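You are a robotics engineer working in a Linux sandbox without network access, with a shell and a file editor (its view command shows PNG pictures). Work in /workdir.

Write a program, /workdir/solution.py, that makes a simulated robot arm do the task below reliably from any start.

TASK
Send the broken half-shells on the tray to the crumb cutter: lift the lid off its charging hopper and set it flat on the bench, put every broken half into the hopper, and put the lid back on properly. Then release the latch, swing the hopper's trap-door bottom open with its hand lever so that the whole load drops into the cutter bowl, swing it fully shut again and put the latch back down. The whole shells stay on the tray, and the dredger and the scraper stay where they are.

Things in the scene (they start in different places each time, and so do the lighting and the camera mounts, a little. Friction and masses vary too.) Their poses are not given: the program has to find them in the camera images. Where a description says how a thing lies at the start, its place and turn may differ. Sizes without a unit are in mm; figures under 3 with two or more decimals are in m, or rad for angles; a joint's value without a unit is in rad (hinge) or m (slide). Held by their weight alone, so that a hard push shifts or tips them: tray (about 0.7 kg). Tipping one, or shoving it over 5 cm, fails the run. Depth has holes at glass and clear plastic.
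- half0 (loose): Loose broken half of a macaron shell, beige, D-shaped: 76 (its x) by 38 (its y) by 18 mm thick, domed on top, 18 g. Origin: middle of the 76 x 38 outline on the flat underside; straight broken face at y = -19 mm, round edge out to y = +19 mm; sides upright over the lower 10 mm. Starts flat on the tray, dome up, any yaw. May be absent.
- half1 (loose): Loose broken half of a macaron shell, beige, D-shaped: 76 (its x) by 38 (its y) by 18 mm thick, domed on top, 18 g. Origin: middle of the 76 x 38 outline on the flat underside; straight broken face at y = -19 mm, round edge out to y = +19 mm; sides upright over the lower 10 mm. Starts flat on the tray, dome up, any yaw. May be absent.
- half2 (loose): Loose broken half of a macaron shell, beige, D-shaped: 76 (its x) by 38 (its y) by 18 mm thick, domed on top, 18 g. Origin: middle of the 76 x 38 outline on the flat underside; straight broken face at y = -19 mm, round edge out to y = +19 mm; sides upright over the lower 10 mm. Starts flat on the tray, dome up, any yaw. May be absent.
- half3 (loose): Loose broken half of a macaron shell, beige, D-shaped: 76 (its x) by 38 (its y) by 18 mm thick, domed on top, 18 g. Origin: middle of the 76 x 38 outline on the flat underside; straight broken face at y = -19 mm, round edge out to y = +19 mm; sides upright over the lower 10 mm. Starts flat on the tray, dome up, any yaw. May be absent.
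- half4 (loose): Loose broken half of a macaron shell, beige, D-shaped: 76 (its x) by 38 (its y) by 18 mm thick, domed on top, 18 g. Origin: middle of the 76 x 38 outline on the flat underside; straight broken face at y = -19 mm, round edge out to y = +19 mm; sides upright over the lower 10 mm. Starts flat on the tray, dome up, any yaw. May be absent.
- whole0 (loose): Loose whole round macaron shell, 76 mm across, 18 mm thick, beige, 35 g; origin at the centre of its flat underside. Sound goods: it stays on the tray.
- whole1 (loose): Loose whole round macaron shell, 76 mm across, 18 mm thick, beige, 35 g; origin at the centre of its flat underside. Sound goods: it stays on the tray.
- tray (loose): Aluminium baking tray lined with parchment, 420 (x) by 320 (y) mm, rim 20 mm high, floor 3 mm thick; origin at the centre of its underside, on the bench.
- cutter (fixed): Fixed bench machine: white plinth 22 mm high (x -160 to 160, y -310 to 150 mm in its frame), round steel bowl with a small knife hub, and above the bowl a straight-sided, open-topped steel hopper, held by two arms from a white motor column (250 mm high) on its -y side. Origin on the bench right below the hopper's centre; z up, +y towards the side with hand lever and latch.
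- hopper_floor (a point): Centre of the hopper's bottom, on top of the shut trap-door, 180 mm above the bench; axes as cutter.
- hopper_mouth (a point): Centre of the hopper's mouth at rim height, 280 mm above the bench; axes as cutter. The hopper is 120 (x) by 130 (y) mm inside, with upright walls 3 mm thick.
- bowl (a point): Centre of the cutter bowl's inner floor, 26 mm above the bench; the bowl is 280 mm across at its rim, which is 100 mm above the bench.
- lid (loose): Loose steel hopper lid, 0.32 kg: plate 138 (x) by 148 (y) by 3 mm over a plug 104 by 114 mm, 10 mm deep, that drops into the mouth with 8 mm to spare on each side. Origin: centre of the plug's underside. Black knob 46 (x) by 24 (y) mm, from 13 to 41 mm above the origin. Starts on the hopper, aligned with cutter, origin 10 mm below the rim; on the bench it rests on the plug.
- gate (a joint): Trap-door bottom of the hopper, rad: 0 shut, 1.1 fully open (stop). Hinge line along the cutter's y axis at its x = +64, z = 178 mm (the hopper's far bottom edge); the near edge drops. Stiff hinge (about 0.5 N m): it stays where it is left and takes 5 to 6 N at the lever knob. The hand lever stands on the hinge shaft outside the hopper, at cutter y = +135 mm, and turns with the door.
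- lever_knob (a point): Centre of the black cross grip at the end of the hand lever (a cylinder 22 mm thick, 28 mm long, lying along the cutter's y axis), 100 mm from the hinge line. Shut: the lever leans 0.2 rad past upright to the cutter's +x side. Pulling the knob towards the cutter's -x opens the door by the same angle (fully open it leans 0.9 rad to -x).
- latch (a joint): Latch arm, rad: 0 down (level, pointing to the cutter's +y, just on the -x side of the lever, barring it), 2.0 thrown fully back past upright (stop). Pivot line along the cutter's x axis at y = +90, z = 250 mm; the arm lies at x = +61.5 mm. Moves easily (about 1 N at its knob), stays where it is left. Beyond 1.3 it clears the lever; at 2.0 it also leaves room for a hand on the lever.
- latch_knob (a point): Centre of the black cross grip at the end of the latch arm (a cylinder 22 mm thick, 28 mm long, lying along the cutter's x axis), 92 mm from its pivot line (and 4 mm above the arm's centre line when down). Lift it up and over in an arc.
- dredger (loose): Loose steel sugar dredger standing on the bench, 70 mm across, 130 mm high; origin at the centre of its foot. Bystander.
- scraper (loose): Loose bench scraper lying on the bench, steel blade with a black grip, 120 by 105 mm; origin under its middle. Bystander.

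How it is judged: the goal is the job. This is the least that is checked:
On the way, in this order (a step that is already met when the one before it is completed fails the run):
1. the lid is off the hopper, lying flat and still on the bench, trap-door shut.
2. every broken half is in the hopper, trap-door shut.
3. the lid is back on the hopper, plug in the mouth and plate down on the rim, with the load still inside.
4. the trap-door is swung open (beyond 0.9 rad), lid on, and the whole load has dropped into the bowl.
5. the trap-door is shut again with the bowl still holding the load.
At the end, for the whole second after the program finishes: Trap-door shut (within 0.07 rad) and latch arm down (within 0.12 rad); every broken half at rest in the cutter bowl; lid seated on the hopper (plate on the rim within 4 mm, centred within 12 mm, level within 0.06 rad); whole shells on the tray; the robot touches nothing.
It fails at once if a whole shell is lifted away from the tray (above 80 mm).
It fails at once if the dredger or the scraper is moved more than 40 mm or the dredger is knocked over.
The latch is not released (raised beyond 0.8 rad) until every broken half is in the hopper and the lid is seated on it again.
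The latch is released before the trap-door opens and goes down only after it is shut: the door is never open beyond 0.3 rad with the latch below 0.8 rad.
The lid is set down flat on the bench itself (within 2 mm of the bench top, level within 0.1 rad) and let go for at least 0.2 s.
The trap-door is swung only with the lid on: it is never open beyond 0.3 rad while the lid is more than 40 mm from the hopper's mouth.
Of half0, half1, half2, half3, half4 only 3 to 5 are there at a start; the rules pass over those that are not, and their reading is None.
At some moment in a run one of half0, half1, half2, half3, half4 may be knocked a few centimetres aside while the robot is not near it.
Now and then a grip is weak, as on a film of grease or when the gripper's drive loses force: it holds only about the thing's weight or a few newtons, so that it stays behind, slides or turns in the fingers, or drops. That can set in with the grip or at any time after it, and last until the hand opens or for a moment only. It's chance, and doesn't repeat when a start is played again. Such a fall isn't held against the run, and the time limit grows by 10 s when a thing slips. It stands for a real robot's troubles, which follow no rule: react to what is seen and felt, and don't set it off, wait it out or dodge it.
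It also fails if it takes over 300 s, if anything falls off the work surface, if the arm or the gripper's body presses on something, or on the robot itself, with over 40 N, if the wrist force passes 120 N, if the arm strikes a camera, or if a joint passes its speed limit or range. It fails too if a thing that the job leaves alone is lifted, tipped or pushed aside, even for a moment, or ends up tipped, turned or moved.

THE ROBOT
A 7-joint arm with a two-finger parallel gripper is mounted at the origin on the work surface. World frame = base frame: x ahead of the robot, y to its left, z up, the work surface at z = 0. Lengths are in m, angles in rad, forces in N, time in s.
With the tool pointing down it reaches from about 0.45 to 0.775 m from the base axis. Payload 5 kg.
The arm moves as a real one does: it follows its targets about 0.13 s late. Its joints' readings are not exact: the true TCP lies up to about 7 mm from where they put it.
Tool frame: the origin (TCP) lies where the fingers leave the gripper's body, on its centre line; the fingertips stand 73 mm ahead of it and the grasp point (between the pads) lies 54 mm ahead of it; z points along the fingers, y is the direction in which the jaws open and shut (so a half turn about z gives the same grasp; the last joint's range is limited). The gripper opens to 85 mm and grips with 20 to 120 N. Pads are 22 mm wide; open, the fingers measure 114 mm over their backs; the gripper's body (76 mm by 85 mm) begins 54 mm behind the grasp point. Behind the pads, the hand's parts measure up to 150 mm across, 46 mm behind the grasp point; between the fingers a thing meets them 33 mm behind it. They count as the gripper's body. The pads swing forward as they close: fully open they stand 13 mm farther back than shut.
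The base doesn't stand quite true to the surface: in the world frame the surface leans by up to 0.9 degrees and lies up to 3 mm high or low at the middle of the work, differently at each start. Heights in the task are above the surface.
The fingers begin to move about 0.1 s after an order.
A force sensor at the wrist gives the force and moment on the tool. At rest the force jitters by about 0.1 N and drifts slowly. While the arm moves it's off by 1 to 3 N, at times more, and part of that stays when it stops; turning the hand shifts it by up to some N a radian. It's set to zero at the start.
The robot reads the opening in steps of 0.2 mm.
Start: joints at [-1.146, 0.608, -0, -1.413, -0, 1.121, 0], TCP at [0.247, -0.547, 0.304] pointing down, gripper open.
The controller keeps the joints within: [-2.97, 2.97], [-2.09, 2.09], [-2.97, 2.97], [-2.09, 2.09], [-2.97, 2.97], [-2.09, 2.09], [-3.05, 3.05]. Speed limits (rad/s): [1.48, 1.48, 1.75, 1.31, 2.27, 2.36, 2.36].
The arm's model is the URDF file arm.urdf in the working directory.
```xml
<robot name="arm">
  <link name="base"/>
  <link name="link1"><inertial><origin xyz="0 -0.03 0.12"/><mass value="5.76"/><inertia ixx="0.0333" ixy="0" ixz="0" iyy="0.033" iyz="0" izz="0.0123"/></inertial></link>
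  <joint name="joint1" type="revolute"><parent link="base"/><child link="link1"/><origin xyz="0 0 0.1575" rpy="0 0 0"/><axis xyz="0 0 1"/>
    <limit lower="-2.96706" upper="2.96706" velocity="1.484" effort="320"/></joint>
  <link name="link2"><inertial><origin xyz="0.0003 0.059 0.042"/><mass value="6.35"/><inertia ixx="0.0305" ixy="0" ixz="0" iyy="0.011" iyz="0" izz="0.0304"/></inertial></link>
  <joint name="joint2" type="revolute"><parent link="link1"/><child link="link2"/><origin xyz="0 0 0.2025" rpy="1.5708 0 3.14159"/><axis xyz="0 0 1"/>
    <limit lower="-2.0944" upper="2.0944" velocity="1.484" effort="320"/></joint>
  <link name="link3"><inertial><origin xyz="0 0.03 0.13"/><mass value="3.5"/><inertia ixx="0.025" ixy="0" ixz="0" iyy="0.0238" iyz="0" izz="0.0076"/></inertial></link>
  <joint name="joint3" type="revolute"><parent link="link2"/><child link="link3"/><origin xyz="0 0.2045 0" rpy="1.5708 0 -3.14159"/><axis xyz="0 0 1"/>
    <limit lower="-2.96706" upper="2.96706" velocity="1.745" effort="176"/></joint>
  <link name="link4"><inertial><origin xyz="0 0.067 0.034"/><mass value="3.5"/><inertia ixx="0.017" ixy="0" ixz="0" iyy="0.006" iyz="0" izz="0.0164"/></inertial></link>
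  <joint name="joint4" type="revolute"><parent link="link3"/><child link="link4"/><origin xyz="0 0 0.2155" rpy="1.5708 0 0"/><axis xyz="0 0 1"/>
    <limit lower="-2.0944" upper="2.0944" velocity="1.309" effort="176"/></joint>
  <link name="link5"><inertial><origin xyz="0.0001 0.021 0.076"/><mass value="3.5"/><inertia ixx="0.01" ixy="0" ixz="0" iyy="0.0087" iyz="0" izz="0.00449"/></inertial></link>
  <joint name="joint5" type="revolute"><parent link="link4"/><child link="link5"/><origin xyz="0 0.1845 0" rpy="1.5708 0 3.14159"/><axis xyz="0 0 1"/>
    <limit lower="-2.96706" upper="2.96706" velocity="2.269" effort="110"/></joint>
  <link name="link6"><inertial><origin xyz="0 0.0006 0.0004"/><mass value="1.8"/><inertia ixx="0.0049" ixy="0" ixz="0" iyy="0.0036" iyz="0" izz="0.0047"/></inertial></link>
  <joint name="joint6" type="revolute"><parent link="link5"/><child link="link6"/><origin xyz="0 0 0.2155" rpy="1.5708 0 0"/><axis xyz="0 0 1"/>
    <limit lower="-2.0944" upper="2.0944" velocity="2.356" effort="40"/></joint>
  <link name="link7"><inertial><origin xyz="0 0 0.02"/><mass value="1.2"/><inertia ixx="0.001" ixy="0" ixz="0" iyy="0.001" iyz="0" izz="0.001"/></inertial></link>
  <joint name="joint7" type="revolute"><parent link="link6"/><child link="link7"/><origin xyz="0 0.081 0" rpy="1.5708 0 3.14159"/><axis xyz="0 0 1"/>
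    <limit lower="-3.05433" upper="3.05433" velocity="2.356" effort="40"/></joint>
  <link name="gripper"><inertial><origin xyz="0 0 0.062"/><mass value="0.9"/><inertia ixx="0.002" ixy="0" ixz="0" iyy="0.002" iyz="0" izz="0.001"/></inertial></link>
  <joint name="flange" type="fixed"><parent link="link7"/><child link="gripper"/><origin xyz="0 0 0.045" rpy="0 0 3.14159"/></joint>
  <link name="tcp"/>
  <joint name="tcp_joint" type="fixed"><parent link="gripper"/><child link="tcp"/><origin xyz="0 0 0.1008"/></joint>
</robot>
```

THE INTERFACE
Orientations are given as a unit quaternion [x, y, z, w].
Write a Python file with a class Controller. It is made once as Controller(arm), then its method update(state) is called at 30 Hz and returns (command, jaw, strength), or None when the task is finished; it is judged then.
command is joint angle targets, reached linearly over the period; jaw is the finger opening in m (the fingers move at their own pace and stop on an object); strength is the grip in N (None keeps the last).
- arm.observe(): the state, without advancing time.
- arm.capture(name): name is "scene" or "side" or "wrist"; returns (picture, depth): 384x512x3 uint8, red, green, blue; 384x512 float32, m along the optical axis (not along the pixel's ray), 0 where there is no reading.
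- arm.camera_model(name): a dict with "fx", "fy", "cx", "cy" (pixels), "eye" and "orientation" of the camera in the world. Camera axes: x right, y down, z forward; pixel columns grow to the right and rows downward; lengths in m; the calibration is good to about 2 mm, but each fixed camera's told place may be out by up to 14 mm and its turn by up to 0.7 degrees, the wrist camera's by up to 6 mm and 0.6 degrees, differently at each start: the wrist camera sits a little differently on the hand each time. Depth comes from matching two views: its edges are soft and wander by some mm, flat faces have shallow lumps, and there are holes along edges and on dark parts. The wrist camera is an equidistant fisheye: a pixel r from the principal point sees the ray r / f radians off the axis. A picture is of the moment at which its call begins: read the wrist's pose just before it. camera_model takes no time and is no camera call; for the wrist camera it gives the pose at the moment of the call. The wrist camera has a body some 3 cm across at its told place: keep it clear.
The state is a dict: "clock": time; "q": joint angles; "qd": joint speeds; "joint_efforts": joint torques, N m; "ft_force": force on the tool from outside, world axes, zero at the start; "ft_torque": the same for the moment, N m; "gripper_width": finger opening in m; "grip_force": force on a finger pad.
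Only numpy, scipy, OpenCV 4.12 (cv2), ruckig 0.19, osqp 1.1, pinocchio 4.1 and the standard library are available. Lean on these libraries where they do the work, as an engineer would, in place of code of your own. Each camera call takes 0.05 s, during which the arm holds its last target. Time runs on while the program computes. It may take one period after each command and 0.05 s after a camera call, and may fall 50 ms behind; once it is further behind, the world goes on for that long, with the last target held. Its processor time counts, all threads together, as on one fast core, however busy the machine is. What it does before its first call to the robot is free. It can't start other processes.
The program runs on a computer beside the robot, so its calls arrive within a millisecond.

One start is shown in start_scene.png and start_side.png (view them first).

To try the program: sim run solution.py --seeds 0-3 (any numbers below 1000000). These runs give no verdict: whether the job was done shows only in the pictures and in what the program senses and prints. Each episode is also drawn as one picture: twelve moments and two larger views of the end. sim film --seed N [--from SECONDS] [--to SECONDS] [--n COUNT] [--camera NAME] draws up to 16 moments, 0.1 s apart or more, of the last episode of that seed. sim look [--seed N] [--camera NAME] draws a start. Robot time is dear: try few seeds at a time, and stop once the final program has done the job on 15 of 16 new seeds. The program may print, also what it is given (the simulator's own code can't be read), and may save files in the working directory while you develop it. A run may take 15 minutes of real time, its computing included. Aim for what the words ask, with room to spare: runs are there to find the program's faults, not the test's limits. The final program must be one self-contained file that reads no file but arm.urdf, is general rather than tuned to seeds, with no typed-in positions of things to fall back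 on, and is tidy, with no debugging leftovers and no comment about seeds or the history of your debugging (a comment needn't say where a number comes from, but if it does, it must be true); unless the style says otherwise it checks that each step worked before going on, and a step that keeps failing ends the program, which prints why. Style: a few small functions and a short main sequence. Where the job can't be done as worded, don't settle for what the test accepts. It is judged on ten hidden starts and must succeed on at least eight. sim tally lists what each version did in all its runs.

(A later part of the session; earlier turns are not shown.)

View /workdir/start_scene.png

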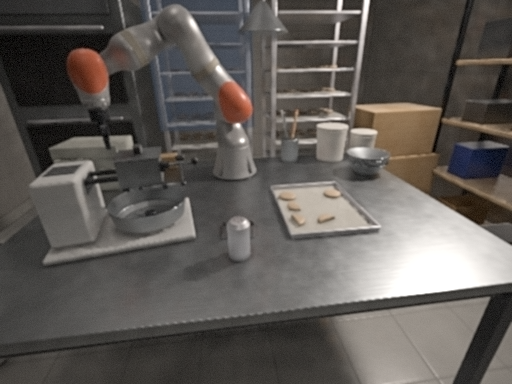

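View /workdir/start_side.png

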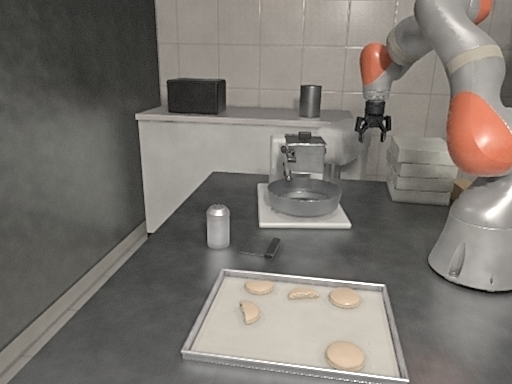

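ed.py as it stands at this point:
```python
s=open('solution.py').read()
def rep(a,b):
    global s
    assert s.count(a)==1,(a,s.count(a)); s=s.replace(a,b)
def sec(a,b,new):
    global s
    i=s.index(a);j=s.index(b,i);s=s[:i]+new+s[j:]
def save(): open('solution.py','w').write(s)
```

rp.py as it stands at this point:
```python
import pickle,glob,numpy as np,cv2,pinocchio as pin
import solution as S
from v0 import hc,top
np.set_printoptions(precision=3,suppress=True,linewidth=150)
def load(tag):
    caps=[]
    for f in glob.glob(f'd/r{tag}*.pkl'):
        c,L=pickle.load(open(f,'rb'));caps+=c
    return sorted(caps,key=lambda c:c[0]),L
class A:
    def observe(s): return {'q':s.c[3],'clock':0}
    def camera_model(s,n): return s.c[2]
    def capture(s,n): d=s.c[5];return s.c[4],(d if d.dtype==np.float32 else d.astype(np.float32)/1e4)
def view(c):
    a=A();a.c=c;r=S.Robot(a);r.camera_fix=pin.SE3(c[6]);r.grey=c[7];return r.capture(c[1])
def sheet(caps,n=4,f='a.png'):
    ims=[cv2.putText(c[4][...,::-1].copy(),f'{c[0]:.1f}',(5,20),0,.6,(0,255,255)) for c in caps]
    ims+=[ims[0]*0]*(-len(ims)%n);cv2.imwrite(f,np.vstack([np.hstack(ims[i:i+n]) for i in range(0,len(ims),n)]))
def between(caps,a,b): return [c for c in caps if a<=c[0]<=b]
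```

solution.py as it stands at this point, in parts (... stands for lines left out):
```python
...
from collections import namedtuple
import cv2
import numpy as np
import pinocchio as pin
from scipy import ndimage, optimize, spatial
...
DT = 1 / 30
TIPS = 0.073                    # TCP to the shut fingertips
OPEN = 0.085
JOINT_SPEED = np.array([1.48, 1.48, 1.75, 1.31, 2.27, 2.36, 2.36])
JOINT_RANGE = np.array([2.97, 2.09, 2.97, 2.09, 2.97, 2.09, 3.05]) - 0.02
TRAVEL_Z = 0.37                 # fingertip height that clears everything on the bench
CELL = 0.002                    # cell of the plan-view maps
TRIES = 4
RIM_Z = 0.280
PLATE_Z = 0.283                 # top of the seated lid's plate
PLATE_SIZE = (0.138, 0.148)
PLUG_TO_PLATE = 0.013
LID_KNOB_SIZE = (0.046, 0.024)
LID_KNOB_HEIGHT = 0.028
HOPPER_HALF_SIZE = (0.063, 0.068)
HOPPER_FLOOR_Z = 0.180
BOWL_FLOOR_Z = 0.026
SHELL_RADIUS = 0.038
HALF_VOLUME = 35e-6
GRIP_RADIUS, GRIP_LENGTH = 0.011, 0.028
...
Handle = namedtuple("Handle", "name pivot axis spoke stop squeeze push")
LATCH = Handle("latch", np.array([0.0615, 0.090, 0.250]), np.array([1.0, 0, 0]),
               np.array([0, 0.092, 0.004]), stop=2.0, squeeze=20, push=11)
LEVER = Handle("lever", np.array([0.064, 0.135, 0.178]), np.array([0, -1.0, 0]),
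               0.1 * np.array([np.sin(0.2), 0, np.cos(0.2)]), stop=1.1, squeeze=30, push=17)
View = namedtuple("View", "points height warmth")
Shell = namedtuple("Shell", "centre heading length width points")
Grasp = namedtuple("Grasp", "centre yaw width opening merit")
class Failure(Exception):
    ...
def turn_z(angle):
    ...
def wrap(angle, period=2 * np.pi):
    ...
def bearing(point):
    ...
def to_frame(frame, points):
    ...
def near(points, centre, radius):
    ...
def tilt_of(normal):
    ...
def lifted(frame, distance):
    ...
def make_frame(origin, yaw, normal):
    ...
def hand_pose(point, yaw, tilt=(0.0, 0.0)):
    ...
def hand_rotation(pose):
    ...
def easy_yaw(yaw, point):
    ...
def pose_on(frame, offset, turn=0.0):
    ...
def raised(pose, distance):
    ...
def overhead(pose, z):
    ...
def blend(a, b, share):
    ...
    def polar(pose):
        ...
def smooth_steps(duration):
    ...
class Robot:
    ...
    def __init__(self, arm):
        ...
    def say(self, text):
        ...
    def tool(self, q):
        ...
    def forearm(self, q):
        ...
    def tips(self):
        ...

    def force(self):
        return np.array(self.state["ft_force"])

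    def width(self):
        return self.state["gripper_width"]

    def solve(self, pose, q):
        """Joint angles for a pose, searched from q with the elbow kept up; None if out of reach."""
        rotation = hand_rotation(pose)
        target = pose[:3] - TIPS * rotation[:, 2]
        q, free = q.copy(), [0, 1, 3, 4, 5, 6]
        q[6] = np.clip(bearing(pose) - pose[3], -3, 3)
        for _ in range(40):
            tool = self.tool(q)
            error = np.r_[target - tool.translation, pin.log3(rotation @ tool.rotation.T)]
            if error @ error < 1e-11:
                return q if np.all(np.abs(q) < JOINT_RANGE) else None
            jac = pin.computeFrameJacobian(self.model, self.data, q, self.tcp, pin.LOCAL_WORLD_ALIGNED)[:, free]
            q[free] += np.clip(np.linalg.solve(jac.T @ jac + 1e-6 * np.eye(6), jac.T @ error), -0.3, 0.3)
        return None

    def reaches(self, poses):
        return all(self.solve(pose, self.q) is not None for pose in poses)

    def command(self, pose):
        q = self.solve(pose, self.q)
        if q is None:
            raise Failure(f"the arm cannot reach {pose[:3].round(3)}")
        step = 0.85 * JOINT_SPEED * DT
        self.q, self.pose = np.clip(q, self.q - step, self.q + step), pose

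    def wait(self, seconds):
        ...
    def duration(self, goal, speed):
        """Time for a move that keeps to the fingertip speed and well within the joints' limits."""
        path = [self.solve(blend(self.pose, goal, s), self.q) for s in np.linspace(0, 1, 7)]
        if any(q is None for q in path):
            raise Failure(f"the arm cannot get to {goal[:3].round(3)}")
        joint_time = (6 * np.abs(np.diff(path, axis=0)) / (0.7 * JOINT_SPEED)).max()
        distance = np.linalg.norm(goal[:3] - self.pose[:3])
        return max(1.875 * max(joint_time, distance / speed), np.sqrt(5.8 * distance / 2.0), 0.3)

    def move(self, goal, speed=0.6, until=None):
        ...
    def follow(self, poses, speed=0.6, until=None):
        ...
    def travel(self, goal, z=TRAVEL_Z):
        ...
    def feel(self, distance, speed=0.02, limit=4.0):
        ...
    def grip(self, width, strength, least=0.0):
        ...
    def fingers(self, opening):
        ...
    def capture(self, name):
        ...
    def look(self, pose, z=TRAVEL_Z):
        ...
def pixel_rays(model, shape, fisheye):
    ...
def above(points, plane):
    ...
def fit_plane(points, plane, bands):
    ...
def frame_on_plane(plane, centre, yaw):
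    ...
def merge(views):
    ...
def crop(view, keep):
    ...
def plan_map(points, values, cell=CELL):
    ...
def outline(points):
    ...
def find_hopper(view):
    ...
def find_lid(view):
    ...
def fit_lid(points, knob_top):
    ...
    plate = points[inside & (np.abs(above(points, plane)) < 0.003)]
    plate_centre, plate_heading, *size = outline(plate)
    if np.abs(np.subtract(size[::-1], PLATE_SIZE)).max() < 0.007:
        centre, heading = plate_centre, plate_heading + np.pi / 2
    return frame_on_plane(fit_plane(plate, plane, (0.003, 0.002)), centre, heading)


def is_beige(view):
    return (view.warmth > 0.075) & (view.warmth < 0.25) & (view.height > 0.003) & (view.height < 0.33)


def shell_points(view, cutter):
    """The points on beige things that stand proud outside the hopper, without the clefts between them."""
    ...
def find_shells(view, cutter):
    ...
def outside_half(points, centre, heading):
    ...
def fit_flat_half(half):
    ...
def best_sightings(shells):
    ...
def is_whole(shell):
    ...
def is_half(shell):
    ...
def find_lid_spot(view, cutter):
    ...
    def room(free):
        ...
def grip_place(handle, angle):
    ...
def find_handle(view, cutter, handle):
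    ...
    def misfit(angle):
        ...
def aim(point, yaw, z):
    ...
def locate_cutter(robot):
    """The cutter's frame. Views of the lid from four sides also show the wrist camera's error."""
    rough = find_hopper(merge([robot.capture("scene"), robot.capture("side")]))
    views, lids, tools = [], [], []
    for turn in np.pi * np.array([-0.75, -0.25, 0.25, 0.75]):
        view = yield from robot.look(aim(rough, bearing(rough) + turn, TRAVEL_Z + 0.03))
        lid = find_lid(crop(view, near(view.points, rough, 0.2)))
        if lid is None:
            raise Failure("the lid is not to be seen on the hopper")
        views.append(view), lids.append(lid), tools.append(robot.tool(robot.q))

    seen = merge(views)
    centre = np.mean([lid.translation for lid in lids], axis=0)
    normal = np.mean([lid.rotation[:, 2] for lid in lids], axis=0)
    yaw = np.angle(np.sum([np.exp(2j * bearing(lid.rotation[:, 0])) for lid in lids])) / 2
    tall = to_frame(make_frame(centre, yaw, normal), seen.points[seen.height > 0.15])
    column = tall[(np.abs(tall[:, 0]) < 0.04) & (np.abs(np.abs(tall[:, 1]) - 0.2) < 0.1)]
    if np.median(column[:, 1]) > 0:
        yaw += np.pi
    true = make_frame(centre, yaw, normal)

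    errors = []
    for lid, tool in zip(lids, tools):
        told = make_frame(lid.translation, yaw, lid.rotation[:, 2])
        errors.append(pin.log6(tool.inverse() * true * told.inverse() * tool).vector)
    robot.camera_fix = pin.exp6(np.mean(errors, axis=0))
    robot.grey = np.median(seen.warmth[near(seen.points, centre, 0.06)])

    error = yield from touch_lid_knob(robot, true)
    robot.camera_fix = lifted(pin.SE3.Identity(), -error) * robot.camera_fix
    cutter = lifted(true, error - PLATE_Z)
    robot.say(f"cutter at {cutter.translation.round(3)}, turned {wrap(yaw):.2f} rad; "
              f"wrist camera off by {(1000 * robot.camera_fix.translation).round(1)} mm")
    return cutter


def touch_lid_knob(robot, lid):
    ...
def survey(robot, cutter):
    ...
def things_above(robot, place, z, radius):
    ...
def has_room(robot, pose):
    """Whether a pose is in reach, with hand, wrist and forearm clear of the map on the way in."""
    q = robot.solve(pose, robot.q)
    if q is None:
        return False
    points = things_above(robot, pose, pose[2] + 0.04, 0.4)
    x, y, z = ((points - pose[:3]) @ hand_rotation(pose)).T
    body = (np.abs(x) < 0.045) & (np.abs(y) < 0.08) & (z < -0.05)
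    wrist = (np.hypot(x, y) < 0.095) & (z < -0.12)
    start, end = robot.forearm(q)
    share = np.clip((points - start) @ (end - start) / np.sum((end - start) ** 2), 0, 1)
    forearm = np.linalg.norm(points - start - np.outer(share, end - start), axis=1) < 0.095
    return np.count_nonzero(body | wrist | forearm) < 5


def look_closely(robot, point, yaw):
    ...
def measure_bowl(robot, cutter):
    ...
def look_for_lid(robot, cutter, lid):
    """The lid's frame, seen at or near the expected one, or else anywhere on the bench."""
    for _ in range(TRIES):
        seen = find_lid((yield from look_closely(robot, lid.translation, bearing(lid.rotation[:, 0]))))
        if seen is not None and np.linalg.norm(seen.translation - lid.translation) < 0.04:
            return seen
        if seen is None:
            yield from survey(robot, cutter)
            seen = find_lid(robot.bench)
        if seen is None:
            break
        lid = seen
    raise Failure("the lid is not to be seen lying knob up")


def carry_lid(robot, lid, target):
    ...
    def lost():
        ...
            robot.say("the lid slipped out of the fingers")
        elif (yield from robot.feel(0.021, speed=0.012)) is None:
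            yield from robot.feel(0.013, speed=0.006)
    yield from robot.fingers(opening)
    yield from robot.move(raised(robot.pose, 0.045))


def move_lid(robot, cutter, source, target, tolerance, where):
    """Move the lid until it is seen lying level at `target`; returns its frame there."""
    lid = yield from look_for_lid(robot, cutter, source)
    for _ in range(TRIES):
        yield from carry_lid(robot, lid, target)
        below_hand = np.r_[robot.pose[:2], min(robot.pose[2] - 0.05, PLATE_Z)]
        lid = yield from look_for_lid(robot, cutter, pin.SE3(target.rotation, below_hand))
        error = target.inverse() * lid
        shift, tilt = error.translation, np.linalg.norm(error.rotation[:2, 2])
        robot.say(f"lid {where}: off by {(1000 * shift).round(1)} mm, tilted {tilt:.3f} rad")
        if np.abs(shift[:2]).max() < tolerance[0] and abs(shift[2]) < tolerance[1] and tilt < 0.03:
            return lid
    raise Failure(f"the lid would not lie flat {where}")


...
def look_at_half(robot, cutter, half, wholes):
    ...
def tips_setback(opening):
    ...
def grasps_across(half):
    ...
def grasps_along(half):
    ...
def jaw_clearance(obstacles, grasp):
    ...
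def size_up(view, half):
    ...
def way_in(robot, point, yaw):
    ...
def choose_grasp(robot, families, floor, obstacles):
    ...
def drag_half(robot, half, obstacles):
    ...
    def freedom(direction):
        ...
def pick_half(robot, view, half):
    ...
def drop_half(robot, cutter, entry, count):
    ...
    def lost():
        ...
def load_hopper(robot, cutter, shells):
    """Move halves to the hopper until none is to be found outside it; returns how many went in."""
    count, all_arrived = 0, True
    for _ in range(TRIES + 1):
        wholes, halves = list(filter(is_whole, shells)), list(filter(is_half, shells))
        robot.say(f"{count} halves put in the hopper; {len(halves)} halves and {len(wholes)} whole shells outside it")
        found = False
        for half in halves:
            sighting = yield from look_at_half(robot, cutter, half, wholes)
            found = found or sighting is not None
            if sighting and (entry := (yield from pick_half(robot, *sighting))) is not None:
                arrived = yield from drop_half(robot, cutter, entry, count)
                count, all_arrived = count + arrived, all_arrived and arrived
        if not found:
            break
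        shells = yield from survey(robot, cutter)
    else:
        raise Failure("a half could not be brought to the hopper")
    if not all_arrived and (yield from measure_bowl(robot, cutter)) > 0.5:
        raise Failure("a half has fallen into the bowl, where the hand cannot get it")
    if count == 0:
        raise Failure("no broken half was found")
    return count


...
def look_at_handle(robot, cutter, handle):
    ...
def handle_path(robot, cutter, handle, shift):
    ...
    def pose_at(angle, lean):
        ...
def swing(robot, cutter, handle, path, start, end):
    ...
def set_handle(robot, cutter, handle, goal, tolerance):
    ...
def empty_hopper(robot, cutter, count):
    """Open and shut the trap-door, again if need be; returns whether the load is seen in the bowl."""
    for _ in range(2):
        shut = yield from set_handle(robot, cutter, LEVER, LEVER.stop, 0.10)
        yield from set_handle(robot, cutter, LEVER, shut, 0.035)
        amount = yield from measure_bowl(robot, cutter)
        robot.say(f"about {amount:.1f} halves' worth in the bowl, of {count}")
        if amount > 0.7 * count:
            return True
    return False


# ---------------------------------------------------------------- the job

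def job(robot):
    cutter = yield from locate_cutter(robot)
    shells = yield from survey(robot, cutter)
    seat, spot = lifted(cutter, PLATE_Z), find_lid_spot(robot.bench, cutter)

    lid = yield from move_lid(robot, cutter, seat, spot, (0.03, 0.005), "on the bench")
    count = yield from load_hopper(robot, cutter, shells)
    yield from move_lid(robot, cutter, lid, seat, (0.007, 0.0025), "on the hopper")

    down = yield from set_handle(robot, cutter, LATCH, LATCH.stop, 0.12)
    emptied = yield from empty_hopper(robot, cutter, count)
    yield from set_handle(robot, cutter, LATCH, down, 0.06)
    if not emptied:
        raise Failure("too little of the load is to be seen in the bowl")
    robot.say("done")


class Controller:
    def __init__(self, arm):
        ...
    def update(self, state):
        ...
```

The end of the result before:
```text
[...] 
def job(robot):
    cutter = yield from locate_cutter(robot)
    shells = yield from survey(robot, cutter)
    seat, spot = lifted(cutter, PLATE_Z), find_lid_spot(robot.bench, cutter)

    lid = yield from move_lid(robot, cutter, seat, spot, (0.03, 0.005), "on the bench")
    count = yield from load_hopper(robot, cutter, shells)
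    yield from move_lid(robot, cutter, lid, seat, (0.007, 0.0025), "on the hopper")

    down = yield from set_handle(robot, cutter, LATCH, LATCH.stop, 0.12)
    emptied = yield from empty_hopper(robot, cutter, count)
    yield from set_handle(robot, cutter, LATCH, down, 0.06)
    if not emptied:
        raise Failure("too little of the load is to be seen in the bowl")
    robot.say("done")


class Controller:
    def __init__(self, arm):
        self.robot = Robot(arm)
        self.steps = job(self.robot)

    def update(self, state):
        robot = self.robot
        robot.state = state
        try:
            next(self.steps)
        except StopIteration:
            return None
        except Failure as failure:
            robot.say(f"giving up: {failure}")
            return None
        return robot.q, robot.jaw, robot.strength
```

```bash
cd /workdir; python3 - <<'E'
from ed import *
rep('''    def solve(self, pose, q):
        """Joint angles for a pose, searched from q with the elbow kept up; None if out of reach."""''','''    def solve(self, pose):
        """Joint angles for a pose, with the elbow kept up; None if it is out of reach."""''')
rep('''        q, free = q.copy(), [0, 1, 3, 4, 5, 6]
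        q[6] = np.clip(bearing(pose) - pose[3], -3, 3)
''','''        q, free = self.q.copy(), [0, 1, 3, 4, 5, 6]
        q[0], q[6] = bearing(pose), bearing(pose) - pose[3]
''')
import ed
ed.s=ed.s.replace("solve(pose, self.q)","solve(pose)").replace("solve(pose, robot.q)","solve(pose)").replace("goal, s), self.q)","goal, s))")
rep('''        view = yield from robot.look(aim(rough, bearing(rough) + turn, TRAVEL_Z + 0.03))
        lid = find_lid(crop(view, near(view.points, rough, 0.2)))
        if lid is None:
            raise Failure("the lid is not to be seen on the hopper")
        views.append(view), lids.append(lid), tools.append(robot.tool(robot.q))
''','''        for _ in range(TRIES):
            view = yield from robot.look(aim(rough, bearing(rough) + turn, TRAVEL_Z + 0.03))
            if (lid := find_lid(crop(view, near(view.points, rough, 0.2)))) is not None:
                break
        else:
            raise Failure("the lid is not to be seen on the hopper")
        views.append(view)
        lids.append(lid)
        tools.append(robot.tool(robot.q))
''')
sec('''    centre = np.mean([lid.translation''','''    error = yield from touch_lid_knob''','''    true = mean_lid(lids, seen)
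    robot.camera_fix = camera_error(true, lids, tools)
    robot.grey = np.median(seen.warmth[near(seen.points, true.translation, 0.06)])

''')
rep('''def is_beige(''','''def mean_lid(lids, view):
    """The mean of several sightings of the seated lid, turned so that the motor column is on its -y side."""
    centre = np.mean([lid.translation for lid in lids], axis=0)
    normal = np.mean([lid.rotation[:, 2] for lid in lids], axis=0)
    yaw = np.angle(np.sum([np.exp(2j * bearing(lid.rotation[:, 0])) for lid in lids])) / 2
    tall = to_frame(make_frame(centre, yaw, normal), view.points[view.height > 0.15])
    column = tall[(np.abs(tall[:, 0]) < 0.04) & (np.abs(np.abs(tall[:, 1]) - 0.2) < 0.1)]
    return make_frame(centre, yaw + np.pi * (np.median(column[:, 1]) > 0), normal)


def camera_error(true, lids, tools):
    """The correction, in the tool frame, that brings the sightings made at the tool poses onto the true lid."""
    errors = []
    for lid, tool in zip(lids, tools):
        told = make_frame(lid.translation, bearing(true.rotation[:, 0]), lid.rotation[:, 2])
        errors.append(pin.log6(tool.inverse() * true * told.inverse() * tool).vector)
    return pin.exp6(np.mean(errors, axis=0))


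def is_beige(''')
rep("def move_lid(robot, cutter, source, target, tolerance, where):","def move_lid(robot, cutter, source, target, where, max_shift, max_gap):")
rep("< tolerance[0] and abs(shift[2]) < tolerance[1]","< max_shift and abs(shift[2]) < max_gap")
rep('''(0.03, 0.005), "on the bench")''','''"on the bench", max_shift=0.03, max_gap=0.005)''')
rep('''(0.007, 0.0025), "on the hopper")''','''"on the hopper", max_shift=0.007, max_gap=0.0025)''')
rep("LATCH.stop, 0.12)","LATCH.stop, tolerance=0.12)");rep("down, 0.06)","down, tolerance=0.06)");rep("LEVER.stop, 0.10)","LEVER.stop, tolerance=0.10)");rep("shut, 0.035)","shut, tolerance=0.035)")
rep("    count, all_arrived = 0, True\n","    count, all_arrived, whole_count = 0, True, sum(map(is_whole, shells))\n")
rep('''    if not all_arrived and (yield''','''    if not all_arrived and len(wholes) > whole_count:
        raise Failure("a fallen half lies heaped on another and cannot be told from a whole shell")
    if not all_arrived and (yield''')
save()
E
cat > t4.py <<'E'
from rp import *
import itertools
class F:
    def observe(s): return {'q':np.array([-1.146,.608,0,-1.413,0,1.121,0]),'clock':0}
bad=0;leans=set()
for r,b,yaw in itertools.product((.44,.47,.55,.64,.69),(-.95,-.7,-.35),(-.28,0,.28)):
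    R=S.Robot(F());c=S.make_frame((r*np.cos(b),r*np.sin(b),0),yaw,[0,0,1])
    def go(p,z=S.TRAVEL_Z):
        R.move=mv
        for _ in R.travel(p,z):pass
    def mv(g,*a):
        R.duration(g,.6);R.pose=g;R.q=R.solve(g);yield
    try:
        for t in np.pi*np.array([-.75,-.25,.25,.75]): go(S.aim(c.translation,b+t,.4))
        go(S.pose_on(c,(0,0,.288)));go(S.pose_on(c,(-.008,.02,.27)))
        for h in(S.LATCH,S.LEVER):
            m=S.pose_on(c,S.grip_place(h,h.stop/2),turn=S.bearing(h.axis)-np.pi/2);p=S.handle_path(R,c,h,0);leans.add((h.name,round(float(np.hypot(*p(0)[4:])),1)))
            for a in(0,h.stop):
                go(S.aim(m,m[3],.41));go(S.raised(p(a),.028));list(mv(p(a)));list(mv(S.raised(p(a),.04)))
        for x,y,t in((-.04,.2,0),(-.2,.04,-np.pi/2)): go(S.overhead(S.hand_pose(c.act(np.array([x,y,0.])),yaw+t),.37))
    except S.Failure as e: print(r,b,yaw,e)
print(sorted(leans))
E
python3 t4.py; python3 -m pyflakes solution.py 2>&1 | head; wc -l solution.py; awk 'length>120' solution.py
```

```text
0.44 -0.95 0.28 the lever is out of reach
[('latch', 0.0), ('latch', 0.2), ('latch', 0.3), ('latch', 0.4), ('lever', 0.0), ('lever', 0.1), ('lever', 0.2), ('lever', 0.3), ('lever', 0.4), ('lever', 0.5)]
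solution.py:583:71: undefined name 'yaw'
1011 solution.py
```

```bash
cd /workdir; sed -i 's/turned {wrap(yaw):.2f} rad/turned {bearing(cutter.rotation[:, 0]):.2f} rad/' solution.py; python3 -m pyflakes solution.py; sed -n 322,735p solution.py
```

```text
            plane = np.linalg.lstsq(np.c_[inliers[:, :2], np.ones(len(inliers))], inliers[:, 2], rcond=None)[0]
    return plane


def frame_on_plane(plane, centre, yaw):
    normal = np.r_[-plane[:2], 1]
    return make_frame(np.r_[centre, plane @ np.r_[centre, 1]], yaw, normal / np.linalg.norm(normal))


def merge(views):
    return View(*(np.concatenate(field) for field in zip(*views)))


def crop(view, keep):
    return View(*(field[keep] for field in view))


def plan_map(points, values, cell=CELL):
    """Highest value in each cell of a plan view (-inf if empty), the points' cells, and cell (0, 0)'s centre."""
    corner = points[:, :2].min(axis=0) - 4 * cell
    cells = tuple(np.rint((points[:, :2] - corner) / cell).astype(int).T)
    grid = np.full((cells[0].max() + 5, cells[1].max() + 5), -np.inf, np.float32)
    np.maximum.at(grid, cells, values.astype(np.float32))
    return grid, cells, corner


def outline(points):
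    """Centre, long-side heading, length and width of the narrowest rectangle round the points."""
    headings = np.radians(np.arange(0, 180, 0.25))
    hull = cv2.convexHull(points[:, :2].astype(np.float32))[:, 0]
    across = hull @ np.array([-np.sin(headings), np.cos(headings)])
    heading = headings[np.ptp(across, axis=0).argmin()]
    axes = turn_z(heading)[:2, :2]
    local = hull @ axes
    return axes @ (local.max(axis=0) + local.min(axis=0)) / 2, heading, *np.ptp(local, axis=0)


def find_hopper(view):
    """Rough place of the hopper: something at lid height in the middle of a bowl-sized ring."""
    view = crop(view, near(view.points, (0, 0), 1.0))
    cell = 0.01
    radius = cell * np.hypot(*np.mgrid[-16:17, -16:17])
    score = 1.0
    for low, high, shape in ((0.06, 0.12, np.abs(radius - 0.133) < 0.012), (0.25, 0.32, radius < 0.075)):
        grid, _, corner = plan_map(view.points, (view.height > low) & (view.height < high), cell)
        score = score * cv2.filter2D(np.maximum(grid, 0), -1, shape / shape.sum())
    if score.max() < 0.15:
        raise Failure("the cutter is not to be seen")
    return corner + cell * np.array(np.unravel_index(score.argmax(), score.shape))


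def find_lid(view):
    """Frame in the middle of the top of the lid's plate (x along the knob, either way), or None."""
    points = view.points[(view.height > -0.02) & (view.height < 0.35) & near(view.points, (0, 0), 1.0)]
    top, cells, _ = plan_map(points, points[:, 2])
    ground = cv2.erode(np.where(np.isfinite(top), top, 1).astype(np.float32), np.ones((21, 21)))
    proud = ((top - ground > 0.021) & (top - ground < 0.045)).astype(np.uint8)
    proud = cv2.morphologyEx(cv2.morphologyEx(proud, cv2.MORPH_CLOSE, np.ones((3, 3))), cv2.MORPH_OPEN, np.ones((5, 5)))
    count, labels, stats, _ = cv2.connectedComponentsWithStats(proud)
    for label in range(1, count):
        if 0.0006 < stats[label, cv2.CC_STAT_AREA] * CELL ** 2 < 0.002:
            lid = fit_lid(points, np.median(points[labels[cells] == label], axis=0))
            if lid is not None:
                return lid
    return None


def fit_lid(points, knob_top):
    """The lid's frame if the things round `knob_top` have the lid's shape, else None."""
    points = points[near(points, knob_top, 0.125)]
    middle = points[near(points, knob_top, 0.06)]
    plane = fit_plane(middle, np.array([0, 0, knob_top[2] - LID_KNOB_HEIGHT]), (0.012, 0.006, 0.003, 0.002))
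    knob = middle[np.abs(above(middle, plane) - LID_KNOB_HEIGHT) < 0.005]
    if len(knob) < 40 or np.mean(np.abs(above(middle, plane)) < 0.003) < 0.5:
        return None
    centre, heading, *size = outline(knob)
    if np.abs(np.subtract(size, LID_KNOB_SIZE)).max() > 0.009:
        return None
    inside = np.abs((points[:, :2] - centre) @ turn_z(heading)[:2, :2]).max(axis=1) < 0.088
    plate = points[inside & (np.abs(above(points, plane)) < 0.003)]
    plate_centre, plate_heading, *size = outline(plate)
    if np.abs(np.subtract(size[::-1], PLATE_SIZE)).max() < 0.007:
        centre, heading = plate_centre, plate_heading + np.pi / 2
    return frame_on_plane(fit_plane(plate, plane, (0.003, 0.002)), centre, heading)


def mean_lid(lids, view):
    """The mean of several sightings of the seated lid, turned so that the motor column is on its -y side."""
    centre = np.mean([lid.translation for lid in lids], axis=0)
    normal = np.mean([lid.rotation[:, 2] for lid in lids], axis=0)
    yaw = np.angle(np.sum([np.exp(2j * bearing(lid.rotation[:, 0])) for lid in lids])) / 2
    tall = to_frame(make_frame(centre, yaw, normal), view.points[view.height > 0.15])
    column = tall[(np.abs(tall[:, 0]) < 0.04) & (np.abs(np.abs(tall[:, 1]) - 0.2) < 0.1)]
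    return make_frame(centre, yaw + np.pi * (np.median(column[:, 1]) > 0), normal)


def camera_error(true, lids, tools):
    """The correction, in the tool frame, that brings the sightings made at the tool poses onto the true lid."""
    errors = []
    for lid, tool in zip(lids, tools):
        told = make_frame(lid.translation, bearing(true.rotation[:, 0]), lid.rotation[:, 2])
        errors.append(pin.log6(tool.inverse() * true * told.inverse() * tool).vector)
    return pin.exp6(np.mean(errors, axis=0))


def is_beige(view):
    return (view.warmth > 0.075) & (view.warmth < 0.25) & (view.height > 0.003) & (view.height < 0.33)


def shell_points(view, cutter):
    """The points on beige things that stand proud outside the hopper, without the clefts between them."""
    view = crop(view, near(view.points, (0, 0), 0.9) & ~near(view.points, (0, 0), 0.2) & (view.height > -0.02))
    local = to_frame(cutter, view.points)
    view = crop(view, (np.abs(local[:, :2]) - HOPPER_HALF_SIZE > 0.004).any(axis=1)
                | (local[:, 2] < HOPPER_FLOOR_Z - 0.02) | (local[:, 2] > RIM_Z))
    beige = is_beige(view)
    if beige.sum() < 30:
        return view.points[:0], view.points[:0]
    top, cells, _ = plan_map(view.points, view.height)
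    ground = cv2.erode(np.where(np.isfinite(top), top, 1).astype(np.float32), np.ones((45, 45)))
    filled = cv2.morphologyEx(np.maximum(top, -1), cv2.MORPH_CLOSE, np.ones((7, 7)))
    proud = beige & (view.height - ground[cells] > 0.009)
    return view.points[proud], view.points[proud & (filled[cells] - view.height < 0.004)]


def find_shells(view, cutter):
    """The shells in a view; touching ones are parted by taking out the fattest first."""
    points, crests = shell_points(view, cutter)
    if len(crests) < 30:
        return []
    grid, cells, _ = plan_map(np.vstack([points, crests]), np.r_[np.zeros(len(points)), np.ones(len(crests))])
    cells = tuple(index[:len(points)] for index in cells)
    empty = np.isinf(grid) & (cv2.morphologyEx((grid > 0).astype(np.uint8), cv2.MORPH_CLOSE, np.ones((3, 3))) > 0)
    mask = ndimage.binary_fill_holes((grid > 0) | empty).astype(np.uint8)
    gaps = []
    while (inset := cv2.distanceTransform(mask, cv2.DIST_L2, 5) * CELL).max() > 0.007:
        labels, _ = ndimage.label(inset > 0.8 * inset.max())
        core = labels == labels.flat[inset.argmax()]
        gap = cv2.distanceTransform((~core).astype(np.uint8), cv2.DIST_L2, 5) * CELL - 0.8 * inset.max()
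        mask[gap < 0.004] = 0
        gaps.append(gap[cells])
    pieces = [points[(np.argmin(gaps, axis=0) == index) & (gap < 0.012)] for index, gap in enumerate(gaps)]
    return [Shell(*outline(piece), piece) for piece in pieces if len(piece) >= 30]


def outside_half(points, centre, heading):
    """Plan-view distance from the outline of a half lying flat, round edge to the left of its heading."""
    x, y = ((points[:, :2] - centre) @ turn_z(heading)[:2, :2] + (0, SHELL_RADIUS / 2)).T
    return np.maximum(np.hypot(x, y) - SHELL_RADIUS, -y)


def fit_flat_half(half):
    """The sighting sharpened by fitting the known D shape to its edge; None if it is not lying flat."""
    grid, _, corner = plan_map(half.points, half.points[:, 2], 0.001)
    mask = cv2.morphologyEx(np.isfinite(grid).astype(np.uint8), cv2.MORPH_CLOSE, np.ones((5, 5)))
    contours, _ = cv2.findContours(mask, cv2.RETR_EXTERNAL, cv2.CHAIN_APPROX_NONE)
    edge = corner + 0.001 * max(contours, key=len)[:, 0, ::-1]
    fits = [optimize.least_squares(lambda p: outside_half(edge, p[:2], p[2]), np.r_[half.centre, half.heading + turn],
                                   loss="cauchy", f_scale=0.0015, x_scale=(1, 1, 30), gtol=None)
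            for turn in (0, np.pi)]
    fit = min(fits, key=lambda f: f.cost)
    if np.percentile(np.abs(fit.fun), 70) > 0.003:
        return None
    return Shell(fit.x[:2], fit.x[2], 2 * SHELL_RADIUS, SHELL_RADIUS, half.points)


def best_sightings(shells):
    """One sighting of each shell: the one that shows the most of it."""
    kept = []
    for shell in sorted(shells, key=lambda s: -s.length * s.width):
        if all(np.linalg.norm(shell.centre - other.centre) > max(0.028, other.width / 2) for other in kept):
            kept.append(shell)
    return kept


def is_whole(shell):
    return shell.width > 0.058


def is_half(shell):
    return not is_whole(shell) and 0.035 < shell.length < 0.11


def find_lid_spot(view, cutter):
    """Frame of the lid's plate for a roomy, reachable, bare patch of bench near the cutter."""
    view = crop(view, near(view.points, (0, 0), 1.0))
    cell = 0.005
    top, _, corner = plan_map(to_frame(cutter, view.points), np.abs(view.height), cell)
    top = np.where(np.isfinite(top), top, cv2.dilate(top, np.ones((3, 3))))

    def room(free):
        return cv2.distanceTransform(np.pad(free, 1).astype(np.uint8), cv2.DIST_C, 3)[1:-1, 1:-1] * cell

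    clear = room(np.isfinite(top) & (top < 0.007))
    labels, _ = ndimage.label(clear > 0.025)
    bench = labels == np.bincount(labels[labels > 0]).argmax()     # leaves out the tray's floor
    local = corner + cell * np.argwhere(bench)
    spots = np.c_[local, np.zeros(len(local))] @ cutter.rotation.T + cutter.translation
    margin = np.minimum(clear, room(top < 0.08) - 0.03)[bench] - PLATE_SIZE[1] / 2
    margin[near(spots, (0, 0), 0.45) | ~near(spots, (0, 0), 0.74)] = -1
    best = (np.minimum(margin, 0.04) - 0.03 * np.linalg.norm(local, axis=1)).argmax()
    if margin[best] < 0.012:
        raise Failure("there is no room for the lid on the bench")
    plane = fit_plane(view.points[near(view.points, spots[best], 0.09)], np.zeros(3), (0.04, 0.004))
    return lifted(frame_on_plane(plane, spots[best, :2], bearing(cutter.rotation[:, 0])), PLUG_TO_PLATE)


def grip_place(handle, angle):
    return handle.pivot + pin.exp3(angle * handle.axis) @ handle.spoke


def find_handle(view, cutter, handle):
    """A handle's angle, and how far its cross grip lies along the axis from where it should."""
    offsets = to_frame(cutter, view.points) - handle.pivot
    along = offsets @ handle.axis
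    flat = offsets - np.outer(along, handle.axis)
    keep = (np.abs(along) < 0.02) & (np.abs(np.linalg.norm(flat, axis=1) - np.linalg.norm(handle.spoke)) < 0.02)
    along, flat = along[keep], flat[keep]
    off_stem = np.abs(along) > 0.007

    def misfit(angle):
        return np.linalg.norm(flat - (grip_place(handle, angle) - handle.pivot), axis=1) - GRIP_RADIUS

    angles = np.arange(-0.15, handle.stop + 0.15, 0.01)
    scores = [np.exp(-(misfit(angle)[off_stem] / 0.003) ** 2).sum() for angle in angles]
    if max(scores) < 30:
        raise Failure(f"the {handle.name}'s grip is not to be seen")
    angle = angles[np.argmax(scores)]
    return angle, np.percentile(along[np.abs(misfit(angle)) < 0.003], [3, 97]).mean()


# ---------------------------------------------------------------- looking round

def aim(point, yaw, z):
    """Hand pose at height z that shows `point` ahead of the fingers."""
    return overhead(hand_pose(np.r_[point[:2], z] - turn_z(yaw) @ [0.04, 0.015, 0], yaw), z)


def locate_cutter(robot):
    """The cutter's frame. Views of the lid from four sides also show the wrist camera's error."""
    rough = find_hopper(merge([robot.capture("scene"), robot.capture("side")]))
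    views, lids, tools = [], [], []
    for turn in np.pi * np.array([-0.75, -0.25, 0.25, 0.75]):
        for _ in range(TRIES):
            view = yield from robot.look(aim(rough, bearing(rough) + turn, TRAVEL_Z + 0.03))
            if (lid := find_lid(crop(view, near(view.points, rough, 0.2)))) is not None:
                break
        else:
            raise Failure("the lid is not to be seen on the hopper")
        views.append(view)
        lids.append(lid)
        tools.append(robot.tool(robot.q))

    seen = merge(views)
    true = mean_lid(lids, seen)
    robot.camera_fix = camera_error(true, lids, tools)
    robot.grey = np.median(seen.warmth[near(seen.points, true.translation, 0.06)])

    error = yield from touch_lid_knob(robot, true)
    robot.camera_fix = lifted(pin.SE3.Identity(), -error) * robot.camera_fix
    cutter = lifted(true, error - PLATE_Z)
    robot.say(f"cutter at {cutter.translation.round(3)}, turned {bearing(cutter.rotation[:, 0]):.2f} rad; "
              f"wrist camera off by {(1000 * robot.camera_fix.translation).round(1)} mm")
    return cutter


def touch_lid_knob(robot, lid):
    """How much higher the fingertips feel the top of the lid's knob than the camera sees it."""
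    top = pose_on(lid, (0, 0, LID_KNOB_HEIGHT))
    robot.jaw = 0.0
    yield from robot.travel(raised(top, 0.012))
    contact = yield from robot.feel(0.026, speed=0.008)
    if contact is None:
        raise Failure("the lid's knob is not where it was seen")
    yield from robot.move(raised(top, 0.03))
    return contact[2] - top[2]


def survey(robot, cutter):
    """Sweep the wrist camera over the bench, renewing the robot's map; returns the shells seen."""
    bearings = np.linspace(-1.0, 1.2, 7)
    views, shells = [], []
    for angle in bearings[::-1] if bearing(robot.pose) > 0.1 else bearings:
        point = turn_z(angle) @ [0.58, 0, TRAVEL_Z + 0.04]
        view = yield from robot.look(hand_pose(point, angle - np.pi / 2))
        views.append(crop(view, near(view.points, point, 0.42)))
        shells += find_shells(views[-1], cutter)
    robot.bench = merge(views)
    return best_sightings(shells)


def things_above(robot, place, z, radius):
    """The map's points round a place that are higher than z."""
    points = robot.bench.points[::3]
    return points[(points[:, 2] > z) & near(points, place, radius)]


def has_room(robot, pose):
    """Whether a pose is in reach, with hand, wrist and forearm clear of the map on the way in."""
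    q = robot.solve(pose)
    if q is None:
        return False
    points = things_above(robot, pose, pose[2] + 0.04, 0.4)
    x, y, z = ((points - pose[:3]) @ hand_rotation(pose)).T
    body = (np.abs(x) < 0.045) & (np.abs(y) < 0.08) & (z < -0.05)
    wrist = (np.hypot(x, y) < 0.095) & (z < -0.12)
    start, end = robot.forearm(q)
    share = np.clip((points - start) @ (end - start) / np.sum((end - start) ** 2), 0, 1)
    forearm = np.linalg.norm(points - start - np.outer(share, end - start), axis=1) < 0.095
    return np.count_nonzero(body | wrist | forearm) < 5


def look_closely(robot, point, yaw):
    """View of a point from as near above it as its surroundings allow."""
    z = point[2] + 0.12
    tall = things_above(robot, point, z - 0.03, 0.17)
    if len(tall) >= 5:
        z = np.sort(tall[:, 2])[-5] + 0.03
    pose = aim(point, easy_yaw(yaw, point), z)
    nearby = np.linalg.norm(pose[:2] - robot.pose[:2]) < 0.09
    return (yield from robot.look(pose, z if nearby else TRAVEL_Z))


def measure_bowl(robot, cutter):
    """Roughly how many halves' worth of shell lies in the bowl, seen from two sides of the hopper."""
    views = []
    for x, y, turn in ((-0.04, 0.2, 0), (-0.2, 0.04, -np.pi / 2)):
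        pose = hand_pose(cutter.act(np.array([x, y, 0])), bearing(cutter.rotation[:, 0]) + turn)
        views.append((yield from robot.look(overhead(pose, TRAVEL_Z))))
    view = merge(views)
    load = crop(view, is_beige(view) & near(view.points, cutter.translation, 0.12) & (view.height < 0.1))
    if len(load.points) == 0:
        return 0.0
    cell = 0.004
    depth, _, _ = plan_map(load.points, load.height - BOWL_FLOOR_Z, cell)
    return depth[depth > 0].sum() * cell ** 2 / HALF_VOLUME


# ---------------------------------------------------------------- lid

def look_for_lid(robot, cutter, lid):
    """The lid's frame, seen at or near the expected one, or else anywhere on the bench."""
    for _ in range(TRIES):
        seen = find_lid((yield from look_closely(robot, lid.translation, bearing(lid.rotation[:, 0]))))
        if seen is not None and np.linalg.norm(seen.translation - lid.translation) < 0.04:
            return seen
        if seen is None:
            yield from survey(robot, cutter)
            seen = find_lid(robot.bench)
        if seen is None:
            break
        lid = seen
    raise Failure("the lid is not to be seen lying knob up")


def carry_lid(robot, lid, target):
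    """Take the lid by its knob and lower it at `target` until it rests; stops short if it slips out."""
    def lost():
        return robot.width() < LID_KNOB_SIZE[1] - 0.006

    opening, z = 0.06, PLATE_Z + 0.055
    grasp, place = pose_on(lid, (0, 0, 0.005)), pose_on(target, (0, 0, 0.005))
    if not has_room(robot, grasp):
        raise Failure("there is no room for the hand at the lid")
    robot.jaw = opening
    yield from robot.travel(raised(grasp, 0.03), robot.pose[2])
    if (yield from robot.feel(0.03)) is None:
        yield from robot.grip(LID_KNOB_SIZE[1], 70)
        if (yield from robot.follow([overhead(grasp, z), overhead(place, z), raised(place, 0.026)], 0.45, lost)):
            robot.say("the lid slipped out of the fingers")
        elif (yield from robot.feel(0.021, speed=0.012)) is None:
            yield from robot.feel(0.013, speed=0.006)
    yield from robot.fingers(opening)
    yield from robot.move(raised(robot.pose, 0.045))


def move_lid(robot, cutter, source, target, where, max_shift, max_gap):
    """Move the lid until it is seen lying level at `target`; returns its frame there."""
    lid = yield from look_for_lid(robot, cutter, source)
    for _ in range(TRIES):
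        yield from carry_lid(robot, lid, target)
        below_hand = np.r_[robot.pose[:2], min(robot.pose[2] - 0.05, PLATE_Z)]
        lid = yield from look_for_lid(robot, cutter, pin.SE3(target.rotation, below_hand))
        error = target.inverse() * lid
        shift, tilt = error.translation, np.linalg.norm(error.rotation[:2, 2])
        robot.say(f"lid {where}: off by {(1000 * shift).round(1)} mm, tilted {tilt:.3f} rad")
        if np.abs(shift[:2]).max() < max_shift and abs(shift[2]) < max_gap and tilt < 0.03:
            return lid
    raise Failure(f"the lid would not lie flat {where}")


# ---------------------------------------------------------------- halves

def look_at_half(robot, cutter, half, wholes):
    """A close view and sighting of a half, following it if it has moved; None if there is none."""
    for _ in range(3):
        place = np.r_[half.centre, np.median(half.points[:, 2])]
        view = yield from look_closely(robot, place, half.heading)
        shells = best_sightings(wholes + find_shells(crop(view, near(view.points, place, 0.15)), cutter))
        half = min(filter(is_half, shells), key=lambda s: np.linalg.norm(s.centre - place[:2]), default=None)
        moved = np.inf if half is None else np.linalg.norm(half.centre - place[:2])
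        if moved < 0.015:
            return view, half
        robot.say(f"the half seen at {place[:2].round(3)} is no longer there")
        if moved > 0.09:
            break
    return None


def tips_setback(opening):
    """How much farther back the fingertips stand at this opening than when shut."""
    return 0.0572 - np.sqrt(0.0575 ** 2 - (opening / 2 - 0.0055) ** 2)
```

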